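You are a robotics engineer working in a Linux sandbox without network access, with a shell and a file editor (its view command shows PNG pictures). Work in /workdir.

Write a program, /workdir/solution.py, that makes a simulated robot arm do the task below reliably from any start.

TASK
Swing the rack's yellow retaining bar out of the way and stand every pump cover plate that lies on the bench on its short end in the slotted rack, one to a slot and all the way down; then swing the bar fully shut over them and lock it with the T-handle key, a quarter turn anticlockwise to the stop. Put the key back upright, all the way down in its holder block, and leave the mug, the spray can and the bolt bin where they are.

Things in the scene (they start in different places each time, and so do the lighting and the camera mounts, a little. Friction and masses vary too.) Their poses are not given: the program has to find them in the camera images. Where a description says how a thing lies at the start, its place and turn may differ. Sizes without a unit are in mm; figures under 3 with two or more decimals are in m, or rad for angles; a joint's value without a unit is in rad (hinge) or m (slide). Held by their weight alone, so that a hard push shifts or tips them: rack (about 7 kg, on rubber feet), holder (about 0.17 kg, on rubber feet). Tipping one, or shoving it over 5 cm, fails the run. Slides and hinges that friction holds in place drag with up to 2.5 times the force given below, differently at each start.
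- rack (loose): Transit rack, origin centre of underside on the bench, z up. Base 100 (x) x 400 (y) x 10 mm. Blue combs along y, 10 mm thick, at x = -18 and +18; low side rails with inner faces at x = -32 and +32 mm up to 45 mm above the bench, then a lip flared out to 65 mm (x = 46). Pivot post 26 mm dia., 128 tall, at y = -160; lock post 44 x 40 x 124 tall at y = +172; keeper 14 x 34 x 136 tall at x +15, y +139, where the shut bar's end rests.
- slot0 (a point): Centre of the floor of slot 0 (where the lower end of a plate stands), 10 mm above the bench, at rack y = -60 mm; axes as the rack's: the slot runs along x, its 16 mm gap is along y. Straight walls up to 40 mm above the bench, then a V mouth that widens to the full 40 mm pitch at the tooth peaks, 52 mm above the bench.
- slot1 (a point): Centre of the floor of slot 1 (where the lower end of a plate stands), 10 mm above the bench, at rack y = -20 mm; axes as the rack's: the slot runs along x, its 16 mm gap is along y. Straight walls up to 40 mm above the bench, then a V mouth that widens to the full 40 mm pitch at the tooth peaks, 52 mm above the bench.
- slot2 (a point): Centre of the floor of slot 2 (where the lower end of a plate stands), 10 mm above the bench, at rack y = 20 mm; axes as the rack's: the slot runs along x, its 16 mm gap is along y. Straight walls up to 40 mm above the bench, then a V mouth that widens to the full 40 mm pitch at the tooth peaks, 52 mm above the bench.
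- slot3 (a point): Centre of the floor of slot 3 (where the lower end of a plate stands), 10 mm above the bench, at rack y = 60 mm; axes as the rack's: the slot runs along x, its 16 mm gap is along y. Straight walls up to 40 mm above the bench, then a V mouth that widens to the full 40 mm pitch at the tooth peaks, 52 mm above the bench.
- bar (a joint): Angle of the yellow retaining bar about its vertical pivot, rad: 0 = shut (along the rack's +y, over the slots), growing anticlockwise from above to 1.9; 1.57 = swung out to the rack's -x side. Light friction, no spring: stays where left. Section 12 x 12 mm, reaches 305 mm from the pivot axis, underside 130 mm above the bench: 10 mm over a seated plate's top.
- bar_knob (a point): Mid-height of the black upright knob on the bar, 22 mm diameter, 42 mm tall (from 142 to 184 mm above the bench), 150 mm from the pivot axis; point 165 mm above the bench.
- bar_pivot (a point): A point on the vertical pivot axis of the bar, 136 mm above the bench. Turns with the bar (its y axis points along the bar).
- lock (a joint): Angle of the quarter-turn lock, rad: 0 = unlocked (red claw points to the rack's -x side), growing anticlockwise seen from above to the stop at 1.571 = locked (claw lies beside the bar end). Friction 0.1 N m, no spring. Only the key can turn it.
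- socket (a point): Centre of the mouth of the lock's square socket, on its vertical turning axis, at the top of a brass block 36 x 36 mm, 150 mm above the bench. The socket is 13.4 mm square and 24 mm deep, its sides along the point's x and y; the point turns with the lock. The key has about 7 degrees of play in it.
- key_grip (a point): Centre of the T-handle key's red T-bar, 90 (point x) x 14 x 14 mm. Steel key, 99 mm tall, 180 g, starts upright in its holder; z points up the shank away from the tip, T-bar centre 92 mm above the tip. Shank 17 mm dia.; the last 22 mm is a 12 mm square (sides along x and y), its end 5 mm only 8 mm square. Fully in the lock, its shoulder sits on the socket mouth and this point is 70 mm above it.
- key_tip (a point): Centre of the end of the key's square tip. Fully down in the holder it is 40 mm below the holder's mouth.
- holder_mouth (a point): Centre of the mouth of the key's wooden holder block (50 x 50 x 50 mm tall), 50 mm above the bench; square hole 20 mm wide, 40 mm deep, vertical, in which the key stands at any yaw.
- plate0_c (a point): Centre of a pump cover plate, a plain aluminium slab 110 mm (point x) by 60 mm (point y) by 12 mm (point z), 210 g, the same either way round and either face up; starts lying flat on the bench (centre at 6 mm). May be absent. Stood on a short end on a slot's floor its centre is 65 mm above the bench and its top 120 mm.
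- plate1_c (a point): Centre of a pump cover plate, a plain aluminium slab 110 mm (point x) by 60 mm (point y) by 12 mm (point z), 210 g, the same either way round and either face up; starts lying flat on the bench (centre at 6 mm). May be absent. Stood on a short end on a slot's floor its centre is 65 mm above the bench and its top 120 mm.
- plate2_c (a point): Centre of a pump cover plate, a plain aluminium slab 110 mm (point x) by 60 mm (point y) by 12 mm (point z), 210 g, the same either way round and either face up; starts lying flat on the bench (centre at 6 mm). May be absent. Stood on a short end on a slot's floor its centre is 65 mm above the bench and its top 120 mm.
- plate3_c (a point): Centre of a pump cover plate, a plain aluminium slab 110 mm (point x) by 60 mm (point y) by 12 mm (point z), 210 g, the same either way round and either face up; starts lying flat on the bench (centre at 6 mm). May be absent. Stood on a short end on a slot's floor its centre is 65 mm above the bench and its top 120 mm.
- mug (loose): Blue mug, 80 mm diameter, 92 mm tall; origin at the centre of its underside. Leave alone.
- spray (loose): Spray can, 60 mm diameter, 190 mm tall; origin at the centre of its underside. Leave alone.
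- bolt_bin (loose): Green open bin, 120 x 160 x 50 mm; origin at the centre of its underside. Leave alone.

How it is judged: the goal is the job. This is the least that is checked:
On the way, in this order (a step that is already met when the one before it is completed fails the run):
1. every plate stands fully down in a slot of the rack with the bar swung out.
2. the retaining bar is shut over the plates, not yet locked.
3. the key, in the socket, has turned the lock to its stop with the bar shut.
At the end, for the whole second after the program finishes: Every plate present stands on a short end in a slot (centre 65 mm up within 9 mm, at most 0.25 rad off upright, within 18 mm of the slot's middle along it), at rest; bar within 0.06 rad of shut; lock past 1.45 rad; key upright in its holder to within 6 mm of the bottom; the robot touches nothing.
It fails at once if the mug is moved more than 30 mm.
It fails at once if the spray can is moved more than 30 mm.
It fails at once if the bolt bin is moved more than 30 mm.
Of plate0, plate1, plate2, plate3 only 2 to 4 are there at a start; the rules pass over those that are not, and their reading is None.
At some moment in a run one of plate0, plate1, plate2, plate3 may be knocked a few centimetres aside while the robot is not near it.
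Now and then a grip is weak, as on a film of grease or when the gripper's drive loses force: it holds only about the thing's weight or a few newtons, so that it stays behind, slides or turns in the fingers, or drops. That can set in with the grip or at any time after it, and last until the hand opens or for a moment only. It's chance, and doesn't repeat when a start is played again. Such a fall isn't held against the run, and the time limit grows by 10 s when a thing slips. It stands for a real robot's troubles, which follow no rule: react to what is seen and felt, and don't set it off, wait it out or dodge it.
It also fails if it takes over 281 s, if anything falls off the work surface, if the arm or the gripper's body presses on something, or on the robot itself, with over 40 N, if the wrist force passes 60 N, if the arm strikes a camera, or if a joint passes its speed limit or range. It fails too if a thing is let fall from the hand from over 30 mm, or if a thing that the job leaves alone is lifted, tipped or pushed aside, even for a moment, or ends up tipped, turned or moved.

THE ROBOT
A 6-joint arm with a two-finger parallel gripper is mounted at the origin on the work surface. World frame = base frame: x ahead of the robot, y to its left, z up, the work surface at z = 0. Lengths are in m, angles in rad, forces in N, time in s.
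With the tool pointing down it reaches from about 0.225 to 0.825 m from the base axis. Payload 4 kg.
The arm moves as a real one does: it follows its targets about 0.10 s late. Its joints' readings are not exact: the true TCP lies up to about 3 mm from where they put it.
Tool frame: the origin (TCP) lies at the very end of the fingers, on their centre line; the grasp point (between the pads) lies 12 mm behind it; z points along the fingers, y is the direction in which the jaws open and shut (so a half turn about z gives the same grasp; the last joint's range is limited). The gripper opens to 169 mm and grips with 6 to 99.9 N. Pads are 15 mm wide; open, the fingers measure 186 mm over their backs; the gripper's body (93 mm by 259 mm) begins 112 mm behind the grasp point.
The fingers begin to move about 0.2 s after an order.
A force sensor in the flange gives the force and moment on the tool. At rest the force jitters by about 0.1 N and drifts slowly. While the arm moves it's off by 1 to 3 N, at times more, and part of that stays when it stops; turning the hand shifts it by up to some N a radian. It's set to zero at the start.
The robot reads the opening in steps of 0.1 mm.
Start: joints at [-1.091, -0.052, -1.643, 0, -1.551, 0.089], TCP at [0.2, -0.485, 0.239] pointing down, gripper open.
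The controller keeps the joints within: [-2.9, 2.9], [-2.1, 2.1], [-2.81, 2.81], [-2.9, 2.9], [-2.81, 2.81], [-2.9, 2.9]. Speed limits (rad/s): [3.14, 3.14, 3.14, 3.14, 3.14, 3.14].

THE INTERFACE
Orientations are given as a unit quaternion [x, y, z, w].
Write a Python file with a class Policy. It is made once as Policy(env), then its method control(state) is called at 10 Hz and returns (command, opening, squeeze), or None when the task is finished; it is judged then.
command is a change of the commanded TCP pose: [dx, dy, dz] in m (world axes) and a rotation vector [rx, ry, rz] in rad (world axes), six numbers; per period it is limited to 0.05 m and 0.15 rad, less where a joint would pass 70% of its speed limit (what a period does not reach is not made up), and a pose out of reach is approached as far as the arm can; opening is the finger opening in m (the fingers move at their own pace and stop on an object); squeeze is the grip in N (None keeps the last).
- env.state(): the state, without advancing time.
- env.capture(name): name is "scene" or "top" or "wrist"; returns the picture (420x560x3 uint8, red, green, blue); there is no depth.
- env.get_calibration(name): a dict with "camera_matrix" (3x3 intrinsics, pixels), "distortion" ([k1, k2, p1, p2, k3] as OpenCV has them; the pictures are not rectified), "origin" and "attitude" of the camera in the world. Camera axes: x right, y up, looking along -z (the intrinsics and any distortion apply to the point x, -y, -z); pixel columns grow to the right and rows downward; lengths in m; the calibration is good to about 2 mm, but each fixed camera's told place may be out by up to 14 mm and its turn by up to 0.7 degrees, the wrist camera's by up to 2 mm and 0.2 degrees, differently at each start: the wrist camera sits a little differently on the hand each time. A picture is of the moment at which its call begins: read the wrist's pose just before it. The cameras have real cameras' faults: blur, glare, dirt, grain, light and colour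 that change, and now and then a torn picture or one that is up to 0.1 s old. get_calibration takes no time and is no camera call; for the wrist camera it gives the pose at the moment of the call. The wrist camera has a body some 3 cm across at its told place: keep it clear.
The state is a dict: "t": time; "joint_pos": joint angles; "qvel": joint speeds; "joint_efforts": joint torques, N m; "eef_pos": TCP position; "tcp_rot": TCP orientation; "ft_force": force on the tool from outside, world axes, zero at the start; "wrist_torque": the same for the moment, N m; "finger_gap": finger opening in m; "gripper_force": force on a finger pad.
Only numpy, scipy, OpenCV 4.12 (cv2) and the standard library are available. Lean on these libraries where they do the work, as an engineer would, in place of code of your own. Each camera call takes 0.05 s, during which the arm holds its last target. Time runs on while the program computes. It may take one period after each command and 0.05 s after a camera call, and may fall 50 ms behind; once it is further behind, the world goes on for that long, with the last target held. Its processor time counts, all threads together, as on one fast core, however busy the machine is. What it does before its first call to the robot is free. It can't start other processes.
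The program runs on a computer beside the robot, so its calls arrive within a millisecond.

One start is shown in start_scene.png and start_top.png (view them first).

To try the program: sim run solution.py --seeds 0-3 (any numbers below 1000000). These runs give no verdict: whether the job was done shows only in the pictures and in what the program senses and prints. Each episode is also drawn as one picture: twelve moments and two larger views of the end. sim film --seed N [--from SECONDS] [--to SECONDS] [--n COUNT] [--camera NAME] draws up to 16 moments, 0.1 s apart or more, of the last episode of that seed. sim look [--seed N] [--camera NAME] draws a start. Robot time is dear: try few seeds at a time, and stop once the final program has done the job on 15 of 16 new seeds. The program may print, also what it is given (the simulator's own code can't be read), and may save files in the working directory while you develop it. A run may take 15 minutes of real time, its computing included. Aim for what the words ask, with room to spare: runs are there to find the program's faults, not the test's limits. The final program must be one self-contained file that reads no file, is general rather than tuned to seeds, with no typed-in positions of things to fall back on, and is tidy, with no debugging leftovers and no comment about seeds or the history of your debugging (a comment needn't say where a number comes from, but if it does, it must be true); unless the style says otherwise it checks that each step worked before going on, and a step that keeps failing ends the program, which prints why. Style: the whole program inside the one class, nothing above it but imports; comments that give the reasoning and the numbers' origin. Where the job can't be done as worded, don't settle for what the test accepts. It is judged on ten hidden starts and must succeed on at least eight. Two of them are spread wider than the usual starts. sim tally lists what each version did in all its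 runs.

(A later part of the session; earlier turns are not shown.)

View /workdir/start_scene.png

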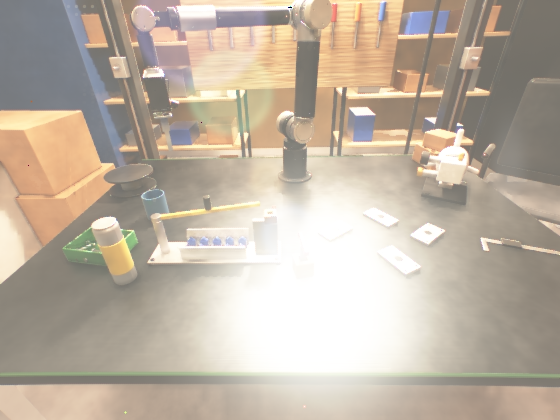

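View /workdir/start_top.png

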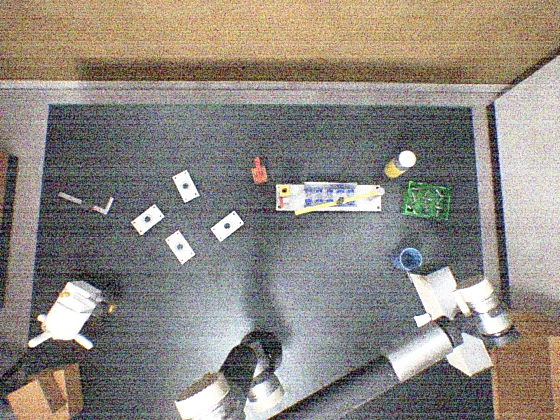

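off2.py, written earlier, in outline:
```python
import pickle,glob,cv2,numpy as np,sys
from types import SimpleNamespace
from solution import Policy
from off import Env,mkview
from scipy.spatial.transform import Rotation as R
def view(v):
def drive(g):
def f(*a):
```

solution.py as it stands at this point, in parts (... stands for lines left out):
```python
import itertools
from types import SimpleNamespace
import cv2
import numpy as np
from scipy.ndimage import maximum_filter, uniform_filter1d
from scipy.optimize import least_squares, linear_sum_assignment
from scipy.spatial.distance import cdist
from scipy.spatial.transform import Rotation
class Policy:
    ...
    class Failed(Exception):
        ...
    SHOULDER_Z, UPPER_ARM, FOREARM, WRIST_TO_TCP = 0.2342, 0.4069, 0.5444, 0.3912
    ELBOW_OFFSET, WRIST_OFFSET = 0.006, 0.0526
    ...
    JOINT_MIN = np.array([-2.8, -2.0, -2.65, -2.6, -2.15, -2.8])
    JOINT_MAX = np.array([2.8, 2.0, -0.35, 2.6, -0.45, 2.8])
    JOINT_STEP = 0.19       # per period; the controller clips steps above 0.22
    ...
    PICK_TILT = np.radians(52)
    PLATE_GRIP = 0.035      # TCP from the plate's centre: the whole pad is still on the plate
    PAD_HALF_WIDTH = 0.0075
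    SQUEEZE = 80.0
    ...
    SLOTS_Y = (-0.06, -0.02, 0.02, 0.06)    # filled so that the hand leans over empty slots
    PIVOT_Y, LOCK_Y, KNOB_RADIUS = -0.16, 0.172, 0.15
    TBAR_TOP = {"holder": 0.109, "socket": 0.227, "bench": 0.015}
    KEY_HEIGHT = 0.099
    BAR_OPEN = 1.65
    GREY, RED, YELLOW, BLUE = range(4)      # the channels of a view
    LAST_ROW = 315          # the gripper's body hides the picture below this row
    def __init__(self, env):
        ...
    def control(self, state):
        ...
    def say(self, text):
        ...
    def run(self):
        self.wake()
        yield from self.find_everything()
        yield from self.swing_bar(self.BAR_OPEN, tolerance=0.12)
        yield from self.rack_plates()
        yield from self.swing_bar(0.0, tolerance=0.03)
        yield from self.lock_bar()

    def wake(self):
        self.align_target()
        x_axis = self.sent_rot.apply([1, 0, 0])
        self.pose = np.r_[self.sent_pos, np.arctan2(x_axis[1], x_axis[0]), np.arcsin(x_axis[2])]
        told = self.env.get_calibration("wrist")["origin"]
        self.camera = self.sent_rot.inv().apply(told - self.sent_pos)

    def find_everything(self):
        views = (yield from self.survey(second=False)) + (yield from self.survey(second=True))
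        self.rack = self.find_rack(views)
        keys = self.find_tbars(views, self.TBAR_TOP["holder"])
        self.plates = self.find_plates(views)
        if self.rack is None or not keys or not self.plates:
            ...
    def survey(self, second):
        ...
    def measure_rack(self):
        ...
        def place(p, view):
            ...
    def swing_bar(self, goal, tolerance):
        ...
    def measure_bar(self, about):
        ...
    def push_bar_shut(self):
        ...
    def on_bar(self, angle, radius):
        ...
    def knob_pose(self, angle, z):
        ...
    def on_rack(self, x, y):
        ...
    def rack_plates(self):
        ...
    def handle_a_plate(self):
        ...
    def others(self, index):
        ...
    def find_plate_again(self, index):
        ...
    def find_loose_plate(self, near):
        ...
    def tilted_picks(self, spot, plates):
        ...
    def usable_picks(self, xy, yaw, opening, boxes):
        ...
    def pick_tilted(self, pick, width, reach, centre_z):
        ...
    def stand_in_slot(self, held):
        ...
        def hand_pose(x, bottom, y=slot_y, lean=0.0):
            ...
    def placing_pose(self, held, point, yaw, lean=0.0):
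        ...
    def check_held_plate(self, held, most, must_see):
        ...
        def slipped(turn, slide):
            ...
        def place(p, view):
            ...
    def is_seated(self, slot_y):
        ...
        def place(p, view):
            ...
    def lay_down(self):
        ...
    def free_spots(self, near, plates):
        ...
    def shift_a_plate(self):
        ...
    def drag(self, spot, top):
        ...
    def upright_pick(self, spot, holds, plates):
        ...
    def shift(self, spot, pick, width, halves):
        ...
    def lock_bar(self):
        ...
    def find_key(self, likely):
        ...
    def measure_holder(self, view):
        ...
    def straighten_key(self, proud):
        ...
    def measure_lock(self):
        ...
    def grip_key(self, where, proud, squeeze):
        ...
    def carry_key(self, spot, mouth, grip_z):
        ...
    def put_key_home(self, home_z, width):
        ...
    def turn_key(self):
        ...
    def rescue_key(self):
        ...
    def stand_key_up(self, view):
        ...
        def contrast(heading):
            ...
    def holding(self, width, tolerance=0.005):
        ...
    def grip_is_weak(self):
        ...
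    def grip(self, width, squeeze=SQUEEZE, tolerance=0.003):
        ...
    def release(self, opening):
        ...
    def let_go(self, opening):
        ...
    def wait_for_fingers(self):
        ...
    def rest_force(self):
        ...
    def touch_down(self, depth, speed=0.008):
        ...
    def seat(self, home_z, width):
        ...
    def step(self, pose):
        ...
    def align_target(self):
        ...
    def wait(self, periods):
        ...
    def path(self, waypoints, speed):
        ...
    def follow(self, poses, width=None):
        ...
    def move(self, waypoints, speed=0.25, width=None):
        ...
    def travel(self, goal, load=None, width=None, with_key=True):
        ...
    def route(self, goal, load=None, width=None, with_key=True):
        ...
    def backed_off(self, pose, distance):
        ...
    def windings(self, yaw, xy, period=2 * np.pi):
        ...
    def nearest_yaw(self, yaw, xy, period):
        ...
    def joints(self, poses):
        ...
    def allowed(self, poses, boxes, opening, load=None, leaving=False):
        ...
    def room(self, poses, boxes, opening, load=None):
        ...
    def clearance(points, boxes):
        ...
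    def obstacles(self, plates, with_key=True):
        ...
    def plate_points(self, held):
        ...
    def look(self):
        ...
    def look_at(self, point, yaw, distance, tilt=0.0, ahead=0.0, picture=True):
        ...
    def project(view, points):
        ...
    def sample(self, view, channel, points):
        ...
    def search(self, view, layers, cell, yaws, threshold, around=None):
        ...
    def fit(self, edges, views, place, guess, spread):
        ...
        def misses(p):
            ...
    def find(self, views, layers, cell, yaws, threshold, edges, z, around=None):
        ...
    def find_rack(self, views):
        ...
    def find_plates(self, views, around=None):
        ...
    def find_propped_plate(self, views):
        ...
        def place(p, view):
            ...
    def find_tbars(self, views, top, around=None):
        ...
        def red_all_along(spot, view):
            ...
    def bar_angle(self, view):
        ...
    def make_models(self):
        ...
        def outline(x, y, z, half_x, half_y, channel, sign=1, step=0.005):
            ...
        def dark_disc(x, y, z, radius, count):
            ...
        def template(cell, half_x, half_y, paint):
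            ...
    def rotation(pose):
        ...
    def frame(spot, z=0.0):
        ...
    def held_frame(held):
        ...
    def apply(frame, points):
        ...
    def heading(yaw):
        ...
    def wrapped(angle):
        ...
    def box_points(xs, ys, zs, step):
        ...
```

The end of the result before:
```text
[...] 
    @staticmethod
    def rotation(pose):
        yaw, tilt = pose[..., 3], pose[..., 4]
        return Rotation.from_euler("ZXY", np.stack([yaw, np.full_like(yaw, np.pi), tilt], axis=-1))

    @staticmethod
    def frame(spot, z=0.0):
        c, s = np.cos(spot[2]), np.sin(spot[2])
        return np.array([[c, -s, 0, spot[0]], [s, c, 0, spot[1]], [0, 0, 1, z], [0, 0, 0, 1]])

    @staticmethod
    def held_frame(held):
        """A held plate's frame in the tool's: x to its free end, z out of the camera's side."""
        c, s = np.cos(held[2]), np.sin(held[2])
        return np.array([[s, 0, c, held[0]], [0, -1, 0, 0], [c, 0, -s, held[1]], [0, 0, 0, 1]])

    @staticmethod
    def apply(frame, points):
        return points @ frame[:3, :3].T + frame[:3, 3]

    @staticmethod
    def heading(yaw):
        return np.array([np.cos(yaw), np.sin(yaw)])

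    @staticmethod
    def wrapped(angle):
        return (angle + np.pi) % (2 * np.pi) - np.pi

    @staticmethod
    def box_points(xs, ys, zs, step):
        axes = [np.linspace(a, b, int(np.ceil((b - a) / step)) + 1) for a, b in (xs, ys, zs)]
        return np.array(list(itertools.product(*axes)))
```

```bash
cd /workdir; python3 - <<'E'
from off2 import *
for fn in sorted(glob.glob('d/r_*')):
    L,V,F,rack,me=pickle.load(open(fn,'rb'));P.rack=rack
    vs=[view(v) for v in V if 'find_everything' in v['who']]
    r=P.find(vs,P.plate_layers,0.004,np.radians(np.arange(0,180,12)),.5,P.plate_edges,0.006)
    print(fn,[(round(float(s),2),x[:2].round(2).tolist()) for s,x in r if s>.47 and P.clearance(np.r_[x[:2],0],[[*rack,.05,.2,1]])>.01],len(P.find_tbars(vs,.109)), P.find_propped_plate([view(v) for v in V if 'rack_plates/survey' in v['who']][-3:]))
E
sed -n 318,520p solution.py
```

```bash
cd /workdir; sed -n 520,1125p solution.py | head -c 29500
```

```text
d/r_341632.pkl [(1.0, [0.52, 0.3]), (1.0, [0.49, 0.45]), (0.77, [0.35, 0.28]), (0.51, [0.27, -0.05]), (0.49, [0.36, -0.08])] 1 None
d/r_344932.pkl [(1.0, [0.68, 0.15]), (1.0, [0.54, 0.18]), (1.0, [0.6, 0.35])] 1 None
d/r_348385.pkl [(1.0, [0.64, 0.08]), (1.0, [0.5, 0.41]), (0.99, [0.49, 0.26]), (0.97, [0.43, 0.09]), (0.56, [0.57, -0.56]), (0.48, [0.72, -0.05]), (0.47, [0.37, -0.05])] 1 None
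d/r_355739.pkl [(1.0, [0.65, 0.16]), (1.0, [0.62, 0.35]), (0.58, [0.36, 0.02]), (0.48, [0.45, 0.42]), (0.47, [0.35, 0.53])] 1 None
d/r_357595.pkl [(1.0, [0.45, 0.17]), (1.0, [0.55, 0.43]), (0.49, [0.7, -0.42])] 4 None
d/r_360074.pkl [(1.0, [0.7, 0.13]), (1.0, [0.54, 0.22]), (1.0, [0.41, 0.36]), (1.0, [0.58, 0.41]), (0.52, [0.54, -0.6]), (0.47, [0.35, -0.38])] 1 (array([0.5334, 0.2122, 2.0803]), np.float64(0.021368490860033538))
d/r_361216.pkl [(1.0, [0.64, 0.26]), (1.0, [0.49, 0.26]), (0.5, [0.6, -0.06])] 1 None
d/r_368655.pkl [(1.0, [0.64, 0.21]), (1.0, [0.5, 0.41]), (1.0, [0.53, 0.26])] 1 None
d/r_369032.pkl [(0.92, [0.52, 0.11]), (0.9, [0.51, 0.3]), (0.85, [0.37, 0.33]), (0.76, [0.49, 0.47]), (0.48, [0.43, 0.7]), (0.47, [0.63, -0.37])] 1 (array([ 0.4103, -0.0642,  1.3175]), np.float64(0.022520526598255812))
d/r_377382.pkl [(1.0, [0.57, 0.23]), (1.0, [0.39, 0.46])] 1 None
d/r_378367.pkl [(1.0, [0.51, 0.17]), (1.0, [0.32, 0.3]), (0.54, [0.36, -0.06]), (0.47, [0.54, -0.59])] 1 None
d/r_379368.pkl [(0.98, [0.55, 0.46]), (0.95, [0.48, 0.32]), (0.94, [0.61, 0.34]), (0.58, [0.75, -0.03]), (0.56, [0.48, 0.22]), (0.53, [0.54, -0.57]), (0.52, [0.7, -0.14]), (0.51, [0.77, 0.39]), (0.49, [0.33, -0.21])] 1 None
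        bench = yield from self.touch_down(0.011)
        if bench is not None and (yield from self.grip(width)):
            bench -= self.PAD_HALF_WIDTH * np.sin(pick[4])      # a corner of the pads touched
            point = np.r_[pick[:2] + reach * self.heading(pick[3]), bench + centre_z]
            x, _, z = self.rotation(pick).inv().apply(point - self.state["eef_pos"])
            return np.array([x, z, np.pi / 2 - pick[4]])
        self.say("the grip missed")
        yield from self.let_go(width + 0.02)
        return None

    def stand_in_slot(self, held):
        """Carry the gripped plate to the next slot, and say whether it ends up seated.

        The plate travels beside the rack and crosses its side rail only at the last, so that
        one that slips falls on the open bench. Until then it leans, so that it falls flat.
        """
        slot_y = self.SLOTS_Y[self.racked]

        def hand_pose(x, bottom, y=slot_y, lean=0.0):
            centre = np.r_[self.on_rack(x, y), bottom + 0.055]
            return self.placing_pose(held, centre, self.rack[2] + np.pi / 2, lean)

        # The stop for the last check is well away from the open bar, under which a fallen plate
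        # is hard to get at. 105 mm up, the plate would clear even a mug beside the rack.
        load = self.plate_points(held)
        for side, height in ((-0.115, 0.105), (-0.07, 0.105), (0.0, 0.15)):
            beside = hand_pose(side, height, y=self.SLOTS_Y[-1], lean=0.2)
            if self.route(beside, load, width=0.06) is not None:
                break
        yield from self.travel(beside, load, width=0.06)
        seen = yield from self.check_held_plate(held, most=0.014, must_see=True)
        if seen is None:
            yield from self.lay_down()
            return False
        held, askew = seen
        # The jaw axis is the rack's x: put the plate's lower end midway between the rails.
        way_in = [hand_pose(side / 2, height), hand_pose(-askew, 0.085)]
        yield from self.move(way_in, speed=0.2, width=0.06)
        yield from self.move([hand_pose(-askew, 0.056)], speed=0.08, width=0.06)
        left = yield from self.seat(hand_pose(0, 0.01)[2], 0.06)
        if left is None and self.holding(0.06):
            self.say("the plate does not go down")
            yield from self.move([*way_in[::-1], beside], speed=0.1, width=0.06)
            yield from self.lay_down()
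            return False
        yield from self.release(0.08)
        back = self.backed_off(self.pose, 0.04)
        yield from self.move([back, np.r_[back[:2], max(back[2], 0.18), back[3:]]], speed=0.15)
        if left is None:
            self.say("the plate has slipped out of the hand at the rack")
            if (yield from self.find_loose_plate(self.on_rack(side, slot_y))):
                return False
        if (yield from self.is_seated(slot_y)):
            return True
        self.plates = []
        return False

    def placing_pose(self, held, point, yaw, lean=0.0):
        """The hand pose that holds the thing upright, or leaning, with its point at `point`."""
        pose = np.r_[point, yaw, lean - held[2]]
        pose[:3] -= self.rotation(pose).apply([held[0], 0, held[1]])
        return pose

    def check_held_plate(self, held, most, must_see):
        """How the plate sits in the hand now, and how far its free end is off along the jaw
        axis (the short pads let it sit a degree or two askew). None if it is gone, if the grip
        is failing, or if its free end has slipped by more than `most`. A plate that cannot be
        made out has swung away if `must_see`; level, it may only be lost in the bench's glare."""
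        view = yield from self.look()
        if not self.holding(0.06):
            self.say("the plate has slipped out of the hand")
            return None

        def slipped(turn, slide):
            x, z = held[:2] + slide * np.array([np.sin(held[2]), np.cos(held[2])])
            c, s = np.cos(turn), np.sin(turn)
            return np.array([c * x + s * z, c * z - s * x, held[2] + turn])

        def place(p, view):
            return view.tool @ self.held_frame(slipped(*p[:2])) @ self.frame([0, *p[2:]])

        (turn, slide, sideways, skew), score = max(
            (self.fit(self.held_plate_edges, [view], place, [turn, 0, 0, 0], [0.05, 0.003, 0.002, 0.03])
             for turn in (0.0, -0.1, -0.2)), key=lambda result: result[1])
        if score < 0.64 and not must_see and not self.grip_is_weak():
            return held, 0.0
        if score < 0.64 or np.hypot(0.09 * turn, slide) > most or self.grip_is_weak():
            self.say("the plate is slipping in the hand")
            return None
        return slipped(turn, slide), -(sideways + 0.04 * skew)

    def is_seated(self, slot_y):
        """Measure the plate's height from the markings on its face; where glare hides them,
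        feel for its top with the shut fingers, which also presses it home."""
        def place(p, view):
            upright = np.eye(4)
            upright[:3, :3] = Rotation.from_euler("xyx", [-np.pi / 2, np.pi / 2 + p[3], p[4]]).as_matrix()
            upright[:3, 3] = p[0], slot_y + p[1], 0.065 + p[2]
            return self.frame(self.rack) @ upright

        view = yield from self.look()
        found, score = self.fit(self.racked_plate_edges, [view], place, np.zeros(5),
                                [0.002, 0.001, 0.004, 0.02, 0.04])
        if score > 0.68 and np.abs(found[:3]).max() < 0.005:
            return True
        self.opening = 0.0
        above = np.r_[self.on_rack(0, slot_y), 0.19, self.rack[2] + np.pi / 2, 0]
        yield from self.travel(above)
        yield from self.move([above - [0, 0, 0.02, 0, 0]], speed=0.1)
        left = yield from self.seat(0.12, 0.0)
        yield from self.move([self.pose + [0, 0, 0.07, 0, 0]])
        if left is not None and abs(left) < 0.005:
            return True
        self.say("there is no plate seated in the slot")
        return False

    def lay_down(self):
        """Put a plate that is slipping in the hand flat on the bench, if it is still there.

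        However it has swung, its free end is ahead of a steeply tilted hand. Once that end is
        on the bench, drawing the lightly gripping hand back and down lays the plate flat.
        """
        length = 0.09                   # from the pads to the free end
        hanging = np.vstack([self.plate_points([0.035 * np.sin(a), 0.035 * np.cos(a), a])
                             for a in (-0.9, -0.4, 0.1, 0.66)])
        if self.holding(0.06):
            for _, pick in self.free_spots(self.pose[:2], self.plates):
                ahead = self.heading(pick[3])
                start = np.r_[pick[:2] + 0.07 * ahead, 0.125, pick[3:]]
                poses = self.route(start, hanging, width=0.06)
                if poses is not None:
                    break
            else:
                raise self.Failed("there is no room to put a plate down")
            yield from self.follow(poses, width=0.06)
        if self.holding(0.06):
            self.squeeze = 6.0
            yield from self.touch_down(0.115, speed=0.02)
            rise = np.arcsin(np.clip((self.pose[2] - 0.012) / length, 0, 1))
            foot = self.pose[:2] + length * np.cos(rise) * ahead
            yield from self.move([np.r_[foot - length * np.cos(a) * ahead, 0.012 + length * np.sin(a), pick[3:]]
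                                  for a in np.linspace(rise, 0, 8)], speed=0.06, width=0.06)
        near = self.pose[:2]
        yield from self.let_go(0.08)
        yield from self.find_loose_plate(near)

    def free_spots(self, near, plates):
        """Places, nearest first, where a plate has room and can be taken with a tilted hand."""
        grid = [np.array(xy) for xy in itertools.product(np.arange(0.3, 0.66, 0.05),
                                                         np.arange(-0.15, 0.46, 0.05))]
        # Nothing is put down at the rack's pivot half, where the mug may stand.
        boxes = self.obstacles(plates) + [[*self.on_rack(0, -0.12), self.rack[2], 0.45, 0.1, 0.1]]
        for xy in sorted(grid, key=lambda xy: np.linalg.norm(xy - near)):
            if self.clearance(np.r_[xy, 0.0], boxes) < 0.085:
                continue
            for turn in (np.pi / 2, 2.1, -np.pi / 2, -2.1):
                spot = np.r_[xy, np.arctan2(xy[1], xy[0]) + turn]
                pick_xy = xy - self.PLATE_GRIP * self.heading(spot[2])
                # The wider opening leaves slack for a plate that is not put down exactly.
                for pick in self.usable_picks(pick_xy, spot[2], 0.11, boxes):
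                    yield spot, pick

    def shift_a_plate(self):
        """Put a plate that the tilted hand cannot get at where it can."""
        holds = ((0, 0, 0, 0.06), (0.015, 0, 0, 0.06), (-0.015, 0, 0, 0.06), (0, 0, np.pi / 2, 0.11),
                 (0.035, 0, 0, 0.06), (-0.035, 0, 0, 0.06))
        for index, spot in enumerate(self.plates):
            grip = self.upright_pick(spot, holds, self.others(index))
            if grip is not None:
                break
        else:
            yield from self.drag(self.plates.pop(), 0.012)
            return
        self.opening = 0.169
        yield from self.look_at([*spot[:2], 0.012], grip[0][3], 0.36, ahead=0.08, picture=False)
        spot = yield from self.find_plate_again(index)
        grip = None if spot is None else self.upright_pick(spot, holds, self.others(index))
        if grip is not None:
            self.say("moving a plate that cannot be taken as it lies")
            del self.plates[index]
            target = yield from self.shift(spot, *grip, halves=(0, np.pi))
            if target is None:
                yield from self.find_loose_plate(self.pose[:2])
            else:
                self.plates.append(target)

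    def drag(self, spot, top):
        """Press the shut fingers on the middle of a plate that cannot be gripped where it lies,
        `top` above the bench, and slide it towards the most room."""
        self.say("dragging a plate into the open")
        boxes = self.obstacles(self.plates)
        face = self.apply(self.frame(spot), self.box_points((-0.055, 0.055), (-0.03, 0.03), (0, 0), 0.02))
        ways = [np.linspace([0, 0], 0.1 * self.heading(a), 6) for a in np.radians(np.arange(0, 360, 20))]
        ways.sort(key=lambda way: -sum(self.clearance(face + [*xy, 0], boxes).min() for xy in way))
        bearing = np.arctan2(spot[1], spot[0])
        for way, tilt, turn in itertools.product(ways[:4], (0, 0.4, -0.4, 0.7, -0.7), np.arange(-1.5, 1.6, 0.25)):
            poses = np.array([[*(spot[:2] + xy), top + 0.002, bearing + turn, tilt] for xy in way])
            above = poses[0] + [0, 0, 0.02, 0, 0]
            if self.allowed(poses, boxes, 0.0) and self.route(above, width=0.0) is not None:
                break
        else:
            raise self.Failed("a plate can be neither gripped nor dragged where it lies")
        yield from self.release(0.0)
```

```text
        yield from self.release(0.0)
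        yield from self.travel(above)
        if (yield from self.touch_down(0.035, speed=0.012)) is not None:
            for pose in self.path([poses[-1]], speed=0.05):
                yield self.step(np.r_[pose[:2], self.state["eef_pos"][2] - 0.0015, pose[3:]])
        yield from self.move([self.pose + [0, 0, 0.04, 0, 0]])
        yield from self.find_loose_plate(self.pose[:2])

    def upright_pick(self, spot, holds, plates):
        """(pose, width) of the first hold that is clear for a hand from above, or None. A hold
        is (x, y, yaw, width) in the thing's frame; list the best balanced first. Beside the
        rack's posts the hand may have to lean."""
        boxes = self.obstacles(plates)
        for tilt, (x, y, turn, width) in itertools.product((0.0, 0.4, -0.4, 0.75, -0.75), holds):
            xy = (self.frame(spot) @ [x, y, 0, 1])[:2]
            yaws = self.windings(spot[2] + turn, xy, period=np.pi)
            for yaw in sorted(yaws, key=lambda yaw: abs(yaw - np.arctan2(xy[1], xy[0]))):
                pick = np.r_[xy, 0.001 + self.PAD_HALF_WIDTH * abs(np.sin(tilt)), yaw, tilt]
                if self.allowed(np.array([pick, pick + [0, 0, 0.05, 0, 0]]), boxes, width + 0.02):
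                    return pick, width
        return None

    def shift(self, spot, pick, width, halves):
        """Move a flat thing low over the bench to a free spot, which it may lie on either way
        round if `halves` says so. Returns that spot, or None if the thing was lost."""
        offset = np.linalg.inv(self.frame(spot)) @ self.frame(pick[[0, 1, 3]])
        boxes = self.obstacles(self.plates)
        for target, _ in self.free_spots(spot[:2], self.plates):
            frames = [self.frame(target + [0, 0, half]) @ offset for half in halves]
            puts = [np.r_[frame[:2, 3], pick[2], yaw, pick[4]] for frame in frames
                    for yaw in self.windings(np.arctan2(frame[1, 0], frame[0, 0]), frame[:2, 3])]
            puts = [put for put in puts if self.allowed(put[None], boxes, width + 0.02)]
            if puts:
                break
        else:
            raise self.Failed("there is no free spot on the bench")
        put = min(puts, key=lambda put: abs(put[3] - pick[3]))
        self.opening = width + 0.02
        lift = np.array([0, 0, 0.035, 0, 0])
        yield from self.travel(pick + lift)
        yield from self.move([pick + [0, 0, 0.004, 0, 0]], speed=0.12)
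        if (yield from self.touch_down(0.011)) is not None and (yield from self.grip(width)):
            put[2] = self.pose[2] + 0.002
            flat = self.apply(self.frame(spot, 0.006), self.box_points((-0.055, 0.055), (-0.04, 0.04), (0, 0), 0.02))
            load = self.rotation(pick).inv().apply(flat - pick[:3])
            yield from self.move([self.pose + lift], speed=0.15)
            yield from self.travel(put + lift, load, width=width)
            yield from self.move([put], speed=0.08, width=width)
        kept = self.holding(width)
        if not kept:
            self.say("it has slipped out of the hand")
        yield from self.let_go(width + 0.02)
        return target if kept else None

    # ------------------------------------------------------------------ the key

    def lock_bar(self):
        """Each round starts by seeing where the key is and how the lock stands, so the same
        steps carry on after a slip and confirm the end."""
        where, straightened = "holder", False
        for _ in range(10):
            where, proud = yield from self.find_key(where)
            if where == "bench":
                where = yield from self.rescue_key()
                continue
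            if where == "holder":
                # The hole is loose enough for the key to lean, which would put its tip astray.
                straightened = not straightened and np.linalg.norm(self.key[:2] - self.holder[:2]) > 0.0035
                if straightened:
                    yield from self.straighten_key(proud)
                    continue
                socket, angle = yield from self.measure_lock()
                self.say(f"lock at {angle:.2f} rad")
                locked = angle > 1.52
                if locked and not proud:
                    return
            if not (yield from self.grip_key(where, proud, self.SQUEEZE)):
                continue
            grip_z = self.pose[2] - self.TBAR_TOP[where] - proud    # the TCP against the T-bar
            if where == "holder" and not locked:
                if (yield from self.carry_key(socket, 0.15, grip_z)):
                    where = "socket"
            if where == "socket":
                if (yield from self.seat(self.TBAR_TOP["socket"] + grip_z, 0.014)) is not None:
                    yield from self.turn_key()
                if (yield from self.carry_key(self.holder, 0.05, grip_z)):
                    where = "holder"
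            if where == "holder":
                yield from self.put_key_home(self.TBAR_TOP["holder"] + grip_z, 0.014)
            yield from self.let_go(0.04)
        raise self.Failed("the bar could not be locked and the key put back")

    def find_key(self, likely):
        """Where the key is, and how far it stands proud of being fully down there."""
        spots = {"holder": self.holder, "socket": np.r_[self.on_rack(0, self.LOCK_Y), self.rack[2]]}
        places = sorted(self.TBAR_TOP, key=lambda where: where != likely)
        for again, where in itertools.product((False, True), places):
            top = self.TBAR_TOP[where]
            if where == "bench":
                views = yield from self.survey(again)
                keys = self.find_tbars(views, top) or self.find_tbars(views, self.KEY_HEIGHT)
                keys = [key for key in keys if again or all(
                    np.linalg.norm(key[:2] - spot[:2]) > 0.03 for spot in spots.values())]
                if keys:
                    self.key = keys[0]
                    self.say("the key has fallen on the bench")
                    return where, 0.0
                continue
            self.opening = 0.1
            spot = spots[where]
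            yaw = self.nearest_yaw(spot[2], spot[:2], np.pi)
            view = yield from self.look_at([*spot[:2], top], yaw, 0.29, -0.2 * again, 0.2 * again)
            if where == "holder":
                self.measure_holder(view)
            for seen in self.find_tbars([view], top, around=spot):
                found, score = self.fit(
                    self.tbar_edges, [view], lambda p, view: self.frame(p, top + p[3]),
                    np.r_[seen, 0], [0.01, 0.01, 0.1, 0.02])
                if score > 0.6 and np.linalg.norm(found[:2] - spot[:2]) < 0.03 and -0.015 < found[3] < 0.03:
                    self.key = found[:3]
                    # The T-bar's size in the picture gives its height to a few mm only.
                    return where, found[3] if found[3] > 0.008 else 0.0
        raise self.Failed("the key is lost")

    def measure_holder(self, view):
        """The holder is light and may have been nudged, so its place is renewed when seen."""
        for score, spot in self.find([view], self.holder_layers, 0.003, np.radians(np.arange(0, 90, 10)),
                                     0.5, self.holder_edges, 0.05, around=self.holder):
            if score > 0.55 and np.linalg.norm(spot[:2] - self.holder[:2]) < 0.05:
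                self.holder = spot
                return

    def straighten_key(self, proud):
        """Lead the T-bar over the hole in a light grip; let go, the key settles on its flat tip."""
        self.say("the key leans in its holder")
        if (yield from self.grip_key("holder", proud, 6.0)):
            yield from self.move([np.r_[self.holder[:2], self.pose[2:]]], speed=0.02)
            yield from self.wait(3)
            yield from self.let_go(0.04)

    def measure_lock(self):
        """The socket's spot, from the brass block, and the lock's angle. The block looks the
        same every quarter turn; the red claw tells which quarter it is in."""
        centre = self.on_rack(0, self.LOCK_Y)
        yaw = self.nearest_yaw(self.rack[2], centre, np.pi / 2)
        for tilt, ahead in ((0.0, 0.0), (0.2, 0.15), (-0.2, -0.1)):     # other glare, other pixels
            view = yield from self.look_at([*centre, 0.15], yaw, 0.29, tilt, ahead)
            angles = np.arange(-0.1, 1.7, 0.04)
            # Seen in pictures: the claw lies 12 mm off the axis and reaches past 50 mm.
            claw = np.array([[x, 0.012, 0] for x in np.linspace(-0.05, -0.025, 10)])
            redness = [self.sample(view, self.RED, self.apply(
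                self.frame(np.r_[centre, self.rack[2] + a], 0.142), claw)).mean() for a in angles]
            rough = angles[np.argmax(uniform_filter1d(redness, 5))]
            socket, score = self.fit(self.socket_edges, [view], lambda p, view: self.frame(p),
                                     np.r_[centre, self.rack[2] + rough], [0.005, 0.005, 0.3])
            if score > 0.6:
                return socket, socket[2] - self.rack[2]
        raise self.Failed("the lock's socket is not to be seen")

    def grip_key(self, where, proud, squeeze):
        """Grip the T-bar across its middle, the finger ends short of the thicker shank."""
        top = self.TBAR_TOP[where] + proud
        yaws = self.windings(self.key[2], self.key[:2], np.pi)
        # In the socket, start from where joint 6 has room for the turn.
        middle = np.arctan2(self.key[1], self.key[0]) - (0.8 if where == "socket" else 0)
        pose = np.r_[self.key[:2], top - 0.0115, min(yaws, key=lambda yaw: abs(yaw - middle)), 0]
        self.opening = 0.04
        yield from self.travel(pose + [0, 0, 0.035, 0, 0])
        for raised in (0.0, 0.003):
            yield from self.move([pose + [0, 0, raised, 0, 0]], speed=0.1)
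            # Close lightly first: the key and its holder are drawn to the jaws' middle.
            if (yield from self.grip(0.0145, squeeze=min(squeeze, 20.0), tolerance=0.0015)):
                self.squeeze = squeeze
                yield from self.wait(2)
                return True
            yield from self.release(0.04)
        self.say("the grip missed the key")
        yield from self.move([pose + [0, 0, 0.04, 0, 0]])
        return False

    def carry_key(self, spot, mouth, grip_z):
        """Draw the key straight out and bring its tip to just above the mouth at `spot`. Says
        whether it got there; if the grip goes weak while the tip is in, it is put back down."""
        hang = self.KEY_HEIGHT + grip_z     # from the TCP down to the tip
        start = self.pose
        yield from self.move([start + [0, 0, 0.012, 0, 0]], speed=0.08, width=0.014)
        if self.holding(0.014) and not self.grip_is_weak():
            middle = np.arctan2(spot[1], spot[0]) - 0.5     # leaves joint 6 room for the turn
            yaw = min(self.windings(spot[2], spot[:2], np.pi / 2), key=lambda a: abs(a - middle))
            goal = np.r_[spot[:2], mouth + hang + 0.008, yaw, 0]
            load = np.array([[0, 0, z] for z in np.linspace(0, hang, 8)]
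                            + [[x, 0, 0] for x in np.linspace(-0.045, 0.045, 6)])
            yield from self.move([start + [0, 0, 0.06, 0, 0]], speed=0.2, width=0.014)
            yield from self.travel(goal + [0, 0, 0.015, 0, 0], load, width=0.014, with_key=False)
            yield from self.move([goal], speed=0.08, width=0.014)
            if self.holding(0.014):
                return True
        else:
            yield from self.move([start + [0, 0, 0.002, 0, 0]], speed=0.05, width=0.014)
        self.say("the key has slipped")
        return False

    def put_key_home(self, home_z, width):
        """Seat the key in its holder. With its tip well inside it can be let go even if it is
        not quite down: the next round sees that and presses it home."""
        yield from self.seat(home_z, width)
        if self.holding(width) and self.pose[2] > home_z + 0.025:
            raise self.Failed("the key does not go into its holder")

    def turn_key(self):
        """Turn until the stop is felt, then unwind into the play so that the key comes free."""
        yield from self.wait(2)
        rest, start = self.state["wrist_torque"][2], self.pose[3]
        turn = np.array([0, 0, 0, 1.0, 0])
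        # The lock's friction is 0.25 N m at most. Besides the quarter turn the hand has to
        # take up the key's play and the give of the pads, some 20 degrees together.
        while (self.holding(0.014) and rest - self.state["wrist_torque"][2] < 0.55
               and self.pose[3] - start < np.radians(120)):
            yield self.step(self.pose + turn * (0.05 if self.pose[3] - start < 1.6 else 0.02))
        for _ in range(16):
            yield self.step(self.pose - 0.025 * turn)
            if rest - self.state["wrist_torque"][2] < 0.08:
                break

    def rescue_key(self):
        """Get a fallen key back into its holder. Returns where it should be afterwards."""
        self.opening = 0.169
        yaw = self.nearest_yaw(self.key[2], self.key[:2], np.pi)
        view = yield from self.look_at([*self.key[:2], 0.015], yaw, 0.4, ahead=0.05)
        # It can land on its flat tip and stay standing; its T-bar then looks a quarter longer.
        fits = [(self.fit(self.tbar_edges, [view], lambda p, view: self.frame(p, top), spot,
                          [0.01, 0.01, 0.1]), top) for top in (self.TBAR_TOP["bench"], self.KEY_HEIGHT)
                for spot in self.find_tbars([view], top, around=self.key)]
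        if not fits:
            return "bench"
        (self.key, _), top = max(fits, key=lambda fit: fit[0][1])
        if top != self.KEY_HEIGHT:
            return (yield from self.stand_key_up(view))
        if self.clearance(np.r_[self.key[:2], 0], [[*self.rack, 0.05, 0.2, 1]]) == 0:
            top += 0.01                 # on the rack's base
        if (yield from self.grip_key("holder", top - self.TBAR_TOP["holder"], self.SQUEEZE)):
            grip_z = self.pose[2] - top
            if (yield from self.carry_key(self.holder, 0.05, grip_z)):
                yield from self.put_key_home(self.TBAR_TOP["holder"] + grip_z, 0.014)
            yield from self.let_go(0.04)
        return "holder"

    def stand_key_up(self, view):
        """Take a lying key by the ends of its T-bar and stand it in its holder, as a plate is
        stood in its slot."""
        def contrast(heading):
            """The shank lies on the side where a strip stands out from the bench beside it."""
            strips = np.array([self.box_points((0.015, 0.065), (y, y), (0, 0), 0.003)
                               for y in np.linspace(-0.016, 0.016, 17)])
            grey = self.sample(view, self.GREY, self.apply(self.frame([*self.key[:2], heading], 0.01), strips))
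            return np.abs(np.diff(np.median(grey, axis=1))).sum()

        heading = max((self.key[2] + np.pi / 2, self.key[2] - np.pi / 2), key=contrast)
        ahead = self.heading(heading)
        boxes = self.obstacles([], with_key=False)
        picks = self.usable_picks(self.key[:2] + 0.004 * ahead, heading, 0.11, boxes)
        if not picks:
            middle = np.r_[self.key[:2] + 0.039 * ahead, heading]
            holds = ((-0.012, 0, 0, 0.017), (0.01, 0, 0, 0.017), (-0.039, 0, 0, 0.09),   # shank, T-bar
                     (-0.039, 0.03, np.pi / 2, 0.014), (-0.039, -0.03, np.pi / 2, 0.014))
            grip = self.upright_pick(middle, holds, [])
            if grip is None:
                raise self.Failed("the fallen key cannot be gripped where it lies")
            yield from self.shift(middle, *grip, halves=(0,))
            return "bench"
        self.opening = 0.11
        yield from self.travel(self.backed_off(picks[0], 0.08))
        held = yield from self.pick_tilted(picks[0], 0.09, 0.088, 0.008)    # its tip
        if held is None:
            return "bench"
        yield from self.move([self.pose + [0, 0, 0.03, 0, 0]], speed=0.1)
        load = np.linspace([0, 0, 0], [held[0], 0, held[1]], 8)
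        for yaw in sorted(self.windings(self.holder[2], self.holder[:2], np.pi / 4),
                          key=lambda yaw: abs(yaw - self.pose[3])):
            home = self.placing_pose(held, np.r_[self.holder[:2], 0.01], yaw)
            poses = self.route(home + [0, 0, 0.065, 0, 0], load, width=0.09, with_key=False)
            if poses is not None and self.allowed(np.array([home, self.backed_off(home, 0.04)]), boxes, 0.11):
                break
        else:
            raise self.Failed("the holder cannot be reached with a tilted hand")
        yield from self.follow(poses, width=0.09)
        yield from self.move([home + [0, 0, 0.046, 0, 0]], speed=0.08, width=0.09)
        yield from self.put_key_home(home[2], 0.09)
        yield from self.let_go(0.11)
        return "holder"

    # ------------------------------------------------------------------ grip and touch

    def holding(self, width, tolerance=0.005):
        return abs(self.state["finger_gap"] - width) < tolerance

    def grip_is_weak(self):
        return self.state["gripper_force"] < 0.7 * self.squeeze

    def grip(self, width, squeeze=SQUEEZE, tolerance=0.003):
        self.opening, self.squeeze = 0.0, squeeze
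        yield from self.wait_for_fingers()
        return self.holding(width, tolerance)

    def release(self, opening):
        self.opening = opening
        yield from self.wait_for_fingers()
        self.squeeze = self.SQUEEZE

    def let_go(self, opening):
        yield from self.release(opening)
        yield from self.move([self.backed_off(self.pose, 0.04)])

    def wait_for_fingers(self):
        yield from self.wait(3)         # they start 0.2 s after the order
        for _ in range(25):
            gap = self.state["finger_gap"]
            yield from self.wait(1)
            if abs(self.state["finger_gap"] - gap) < 0.0003:
                return

    def rest_force(self):
        """The force reading at rest: its zero shifts with every move."""
        yield from self.wait(3)
        return self.state["ft_force"].copy()

    def touch_down(self, depth, speed=0.008):
        """Lower the hand until it is held up, and rest 1 mm above that. Returns the TCP's
        height at the contact, or None if there is none within `depth`."""
        rest = yield from self.rest_force()
        sag = self.pose[2] - self.state["eef_pos"][2]
        lowest = self.pose[2] - depth
        while self.pose[2] > lowest:
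            before = self.state["eef_pos"][2]
            yield self.step(self.pose - [0, 0, 0.1 * speed, 0, 0])
            z = self.state["eef_pos"][2]
            force = (self.state["ft_force"] - rest)[2]
            if force > 8 or (force > 3 and before - z < 0.05 * speed):
                yield self.step(np.r_[self.pose[:2], z + sag + 0.001, self.pose[3:]])
                return z
        return None

    def seat(self, home_z, width):
        """Lower the held thing into its slot or hole until the TCP is at home_z.

        The arm gives like a spring of about 8 N/mm (measured on the bench), so the push is
        bounded by how far the target may lead the measured TCP. The hand yields to side
        forces, and if the thing is stopped short it spirals outwards under a light push
        until the thing drops in. Returns how far above home_z it ended, or None if it was
        lost or would not go in.
        """
        rest = yield from self.rest_force()
        sag = self.pose[:3] - self.state["eef_pos"]
        centre, spiral, stopped_at = self.pose[:2].copy(), 0.0, None
        heights = []
        for _ in range(350):
            if not self.holding(width):
                return None
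            tcp = self.state["eef_pos"] + sag
            force = self.state["ft_force"] - rest
            heights.append(tcp[2])
            left = tcp[2] - home_z
            stalled = len(heights) > 4 and heights[-3] - tcp[2] < 0.0004
            if (stalled and left < 0.007) or left < -0.007:
                yield self.step(np.r_[tcp[:2], tcp[2] + 0.0003, self.pose[3:]])
                return left
            if stopped_at is not None and tcp[2] < stopped_at - 0.002:
                centre, spiral, stopped_at = tcp[:2].copy(), 0.0, None
            elif stopped_at is None and stalled:
                stopped_at = tcp[2]
            radius = 0.0
            if stopped_at is None:
                side = np.linalg.norm(force[:2])
                if side > 2:
                    centre += force[:2] / side * min(0.001, 0.00015 * (side - 2))
                lead = 0.001 if left < 0.004 or force[2] > 15 else 0.0025
            else:
                # Sideways the arm is much softer, and friction takes up the first 1.5 mm.
                radius = 0.0015 * (1 + spiral / (2 * np.pi))
                spiral += min(0.7, 0.0014 / radius)
                lead = 0.0007
                if radius > 0.0105:
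                    break
            aside = centre + radius * self.heading(spiral) - tcp[:2]
            aside *= min(1.0, 0.007 / (np.linalg.norm(aside) + 1e-9))
            yield self.step(np.r_[tcp[:2] + aside, max(self.pose[2] - 0.002, tcp[2] - lead),
                                  self.pose[3:]])
        yield self.step(np.r_[self.state["eef_pos"] + sag, self.pose[3:]])
        return None

    # ------------------------------------------------------------------ motion

    def step(self, pose):
        """The command that takes the target from where it is to `pose`."""
        rot = self.rotation(pose)
        delta = np.r_[pose[:3] - self.sent_pos, (rot * self.sent_rot.inv()).as_rotvec()]
        self.pose, self.sent_pos, self.sent_rot = pose.copy(), pose[:3].copy(), rot
        return delta

    def align_target(self):
        """Commands are changes of a target that cannot be read; at rest in free air it is the TCP."""
        state = self.env.state()
        self.sent_pos, self.sent_rot = state["eef_pos"].copy(), Rotation.from_quat(state["tcp_rot"])

    def wait(self, periods):
        for _ in range(periods):
            yield self.step(self.pose)

    def path(self, waypoints, speed):
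        """One pose per period through the waypoints, smoothed over 0.4 s."""
        corners = np.vstack([self.pose, *waypoints])
        poses = np.vstack([np.linspace(a, b, 10, endpoint=False)
                           for a, b in zip(corners, corners[1:])] + [corners[-1]])
        legs = np.diff(poses, axis=0)
        periods = np.max([np.linalg.norm(legs[:, :3], axis=1) / (0.1 * speed),
                          np.linalg.norm(legs[:, 3:], axis=1) / 0.13,
                          np.abs(np.diff(self.joints(poses), axis=0)).max(axis=1) / 0.15], axis=0)
        clock = np.r_[0, np.cumsum(periods + 1e-6)]
        ticks = np.linspace(0, clock[-1], int(np.ceil(clock[-1])) + 1)
        poses = np.column_stack([np.interp(ticks, clock, column) for column in poses.T])
        padded = np.pad(poses, ((1, 2), (0, 0)), mode="edge")
        return uniform_filter1d(padded, 4, axis=0, mode="nearest", origin=-1)[:-1]

    def follow(self, poses, width=None):
        """Run along the poses. With `width`, stop at once if the held thing is lost."""
        rest = self.state["ft_force"].copy()
        for pose in poses:
            if width is not None and not self.holding(width):
                return
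            yield self.step(pose)
            if np.linalg.norm(self.state["ft_force"] - rest) > 40:
                raise self.Failed("the hand has run into something")

    def move(self, waypoints, speed=0.25, width=None):
        yield from self.follow(self.path(waypoints, speed), width)

    def travel(self, goal, load=None, width=None, with_key=True):
        """Go to `goal` by the lowest of a few routes that is within reach and clear."""
        if width is not None and not self.holding(width):
            return
        poses = self.route(goal, load, width, with_key)
        if poses is None:
            raise self.Failed(f"no clear way from {self.pose.round(3)} to {goal.round(3)}")
        yield from self.follow(poses, width)

    def route(self, goal, load=None, width=None, with_key=True):
        boxes = self.obstacles(self.plates, with_key=with_key)
        opening = self.opening if width is None else width
        routes = [[goal]]
        for z, level in itertools.product((0.13, 0.17, 0.22, 0.27, 0.32), (False, True)):
            ends = [np.r_[p[:2], max(z, p[2]), p[3], 0 if level else p[4]] for p in (self.pose, goal)]
            middle = np.mean(ends, axis=0)
            middle[:2] *= max(1.0, 0.4 / np.linalg.norm(middle[:2]))    # round the base
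            routes.append([ends[0], middle, ends[1], goal])
        for waypoints in routes:
            poses = self.path(waypoints, 0.35 if width is None else 0.3)
            if (self.allowed(poses, boxes, opening, load, leaving=True)
                    and np.abs(np.diff(self.joints(poses), axis=0)).max(initial=0) < self.JOINT_STEP):
                return poses
        return None

    def backed_off(self, pose, distance):
        return np.r_[self.rotation(pose).apply([0, 0, -distance]) + pose[:3], pose[3:]]

    def windings(self, yaw, xy, period=2 * np.pi):
        """The yaws, a whole number of periods from `yaw`, that joint 6 might reach at xy."""
        yaws = yaw + period * np.arange(-6, 7)
        return list(yaws[np.abs(yaws - np.arctan2(xy[1], xy[0])) < 2.9])

    def nearest_yaw(self, yaw, xy, period):
        """Of the equivalent yaws, the one that leaves joint 6 nearest its middle."""
        return min(self.windings(yaw, xy, period), key=lambda a: abs(a - np.arctan2(xy[1], xy[0])))

    def joints(self, poses):
        """Joint angles for the poses, elbow up. The wrist's sideways offset depends on joint 4,
        so the closed form for a spherical wrist is iterated."""
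        tool = self.rotation(poses)
        wrist = poses[:, :3] - tool.apply([0, 0, self.WRIST_TO_TCP])
        a, b, end = self.UPPER_ARM, self.FOREARM, wrist
        for _ in range(6):
            r, h = np.hypot(end[:, 0], end[:, 1]), end[:, 2] - self.SHOULDER_Z
            q1 = np.arctan2(end[:, 1], end[:, 0]) - self.ELBOW_OFFSET / r
            bend = np.arccos(np.clip((r * r + h * h - a * a - b * b) / (2 * a * b), -1, 1))
            q2 = np.arctan2(r, h) - np.arctan2(b * np.sin(bend), a + b * np.cos(bend))
            forearm = Rotation.from_euler("ZY", np.c_[q1, q2 + bend])
            q4, q5, q6 = (forearm.inv() * tool).as_euler("ZYZ").T
            end = wrist + self.WRIST_OFFSET * forearm.apply(np.c_[-np.sin(q4), np.cos(q4), 0 * q4])
        about = q1 - poses[:, 3] - 0.5 * q4
        return np.c_[q1, q2, -bend, q4, -q5, about + self.wrapped(q6 + np.pi - about)]

    # ------------------------------------------------------------------ clearance

    def allowed(self, poses, boxes, opening, load=None, leaving=False):
        """Are the poses within reach and clear? When `leaving` the first of them, a margin that
        it has already used up does not forbid the rest, so long as they make it no worse."""
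        q = self.joints(poses)
        wrist = poses[:, :3] - self.rotation(poses).apply([0, 0, self.WRIST_TO_TCP])
        spare = np.c_[q - self.JOINT_MIN, self.JOINT_MAX - q, np.hypot(wrist[:, 0], wrist[:, 1]) - 0.24]
        if np.any(spare < (np.minimum(0, spare[0] - 0.01) if leaving else 0)):
            return False
        room = self.room(poses, boxes, opening, load)
        return room.min() > (min(0, room[0] - 0.001) if leaving else 0)

    def room(self, poses, boxes, opening, load=None):
        """For each pose, the least distance from hand and load to a box, less their margins."""
        balls = [self.hand_balls]
        for side in (1, -1):
            balls.append((self.finger_balls + [0, opening / 2, 0, 0]) * [1, side, 1, 1])
        if load is not None:
            balls.append(np.c_[load, np.full(len(load), 0.015)])
        balls = np.vstack(balls)
        points = balls[:, :3] @ self.rotation(poses).as_matrix().transpose(0, 2, 1) + poses[:, None, :3]
        return np.min(self.clearance(points, boxes) - balls[:, 3], axis=1)

    @staticmethod
    def clearance(points, boxes):
        least = np.full(points.shape[:-1], np.inf)
        for x, y, yaw, half_x, half_y, top in boxes:
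            dx, dy, c, s = points[..., 0] - x, points[..., 1] - y, np.cos(yaw), np.sin(yaw)
            least = np.minimum(least, np.maximum(np.abs(c * dx + s * dy) - half_x, 0) ** 2
                               + np.maximum(np.abs(c * dy - s * dx) - half_y, 0) ** 2
                               + np.maximum(points[..., 2] - top, 0) ** 2)
        return np.sqrt(least)

    def obstacles(self, plates, with_key=True):
        """Boxes that stand on the bench, as [x, y, yaw, half x, half y, top]."""
        # The robot's own base, and the corner to its left that the workshop's gear takes up.
        boxes = [[0, 0, 0, 0.13, 0.13, 0.6], [0.1, 0.7, 0, 0.21, 0.23, 0.27]]
        boxes += [[*spot, 0.055, 0.03, 0.012] for spot in plates]
        if self.holder is None:
            return boxes
        parts = [(0, 0, 0.05, 0.2, 0.014), (0, 0, 0.048, 0.1, 0.065),      # base, rails
                 (0, self.LOCK_Y, 0.022, 0.022, 0.15), (0.015, 0.139, 0.007, 0.017, 0.136),
                 (-0.035, self.LOCK_Y + 0.008, 0.025, 0.012, 0.144),       # the open claw
                 # The mug, can and bin stand round the pivot end: keep above the c
```

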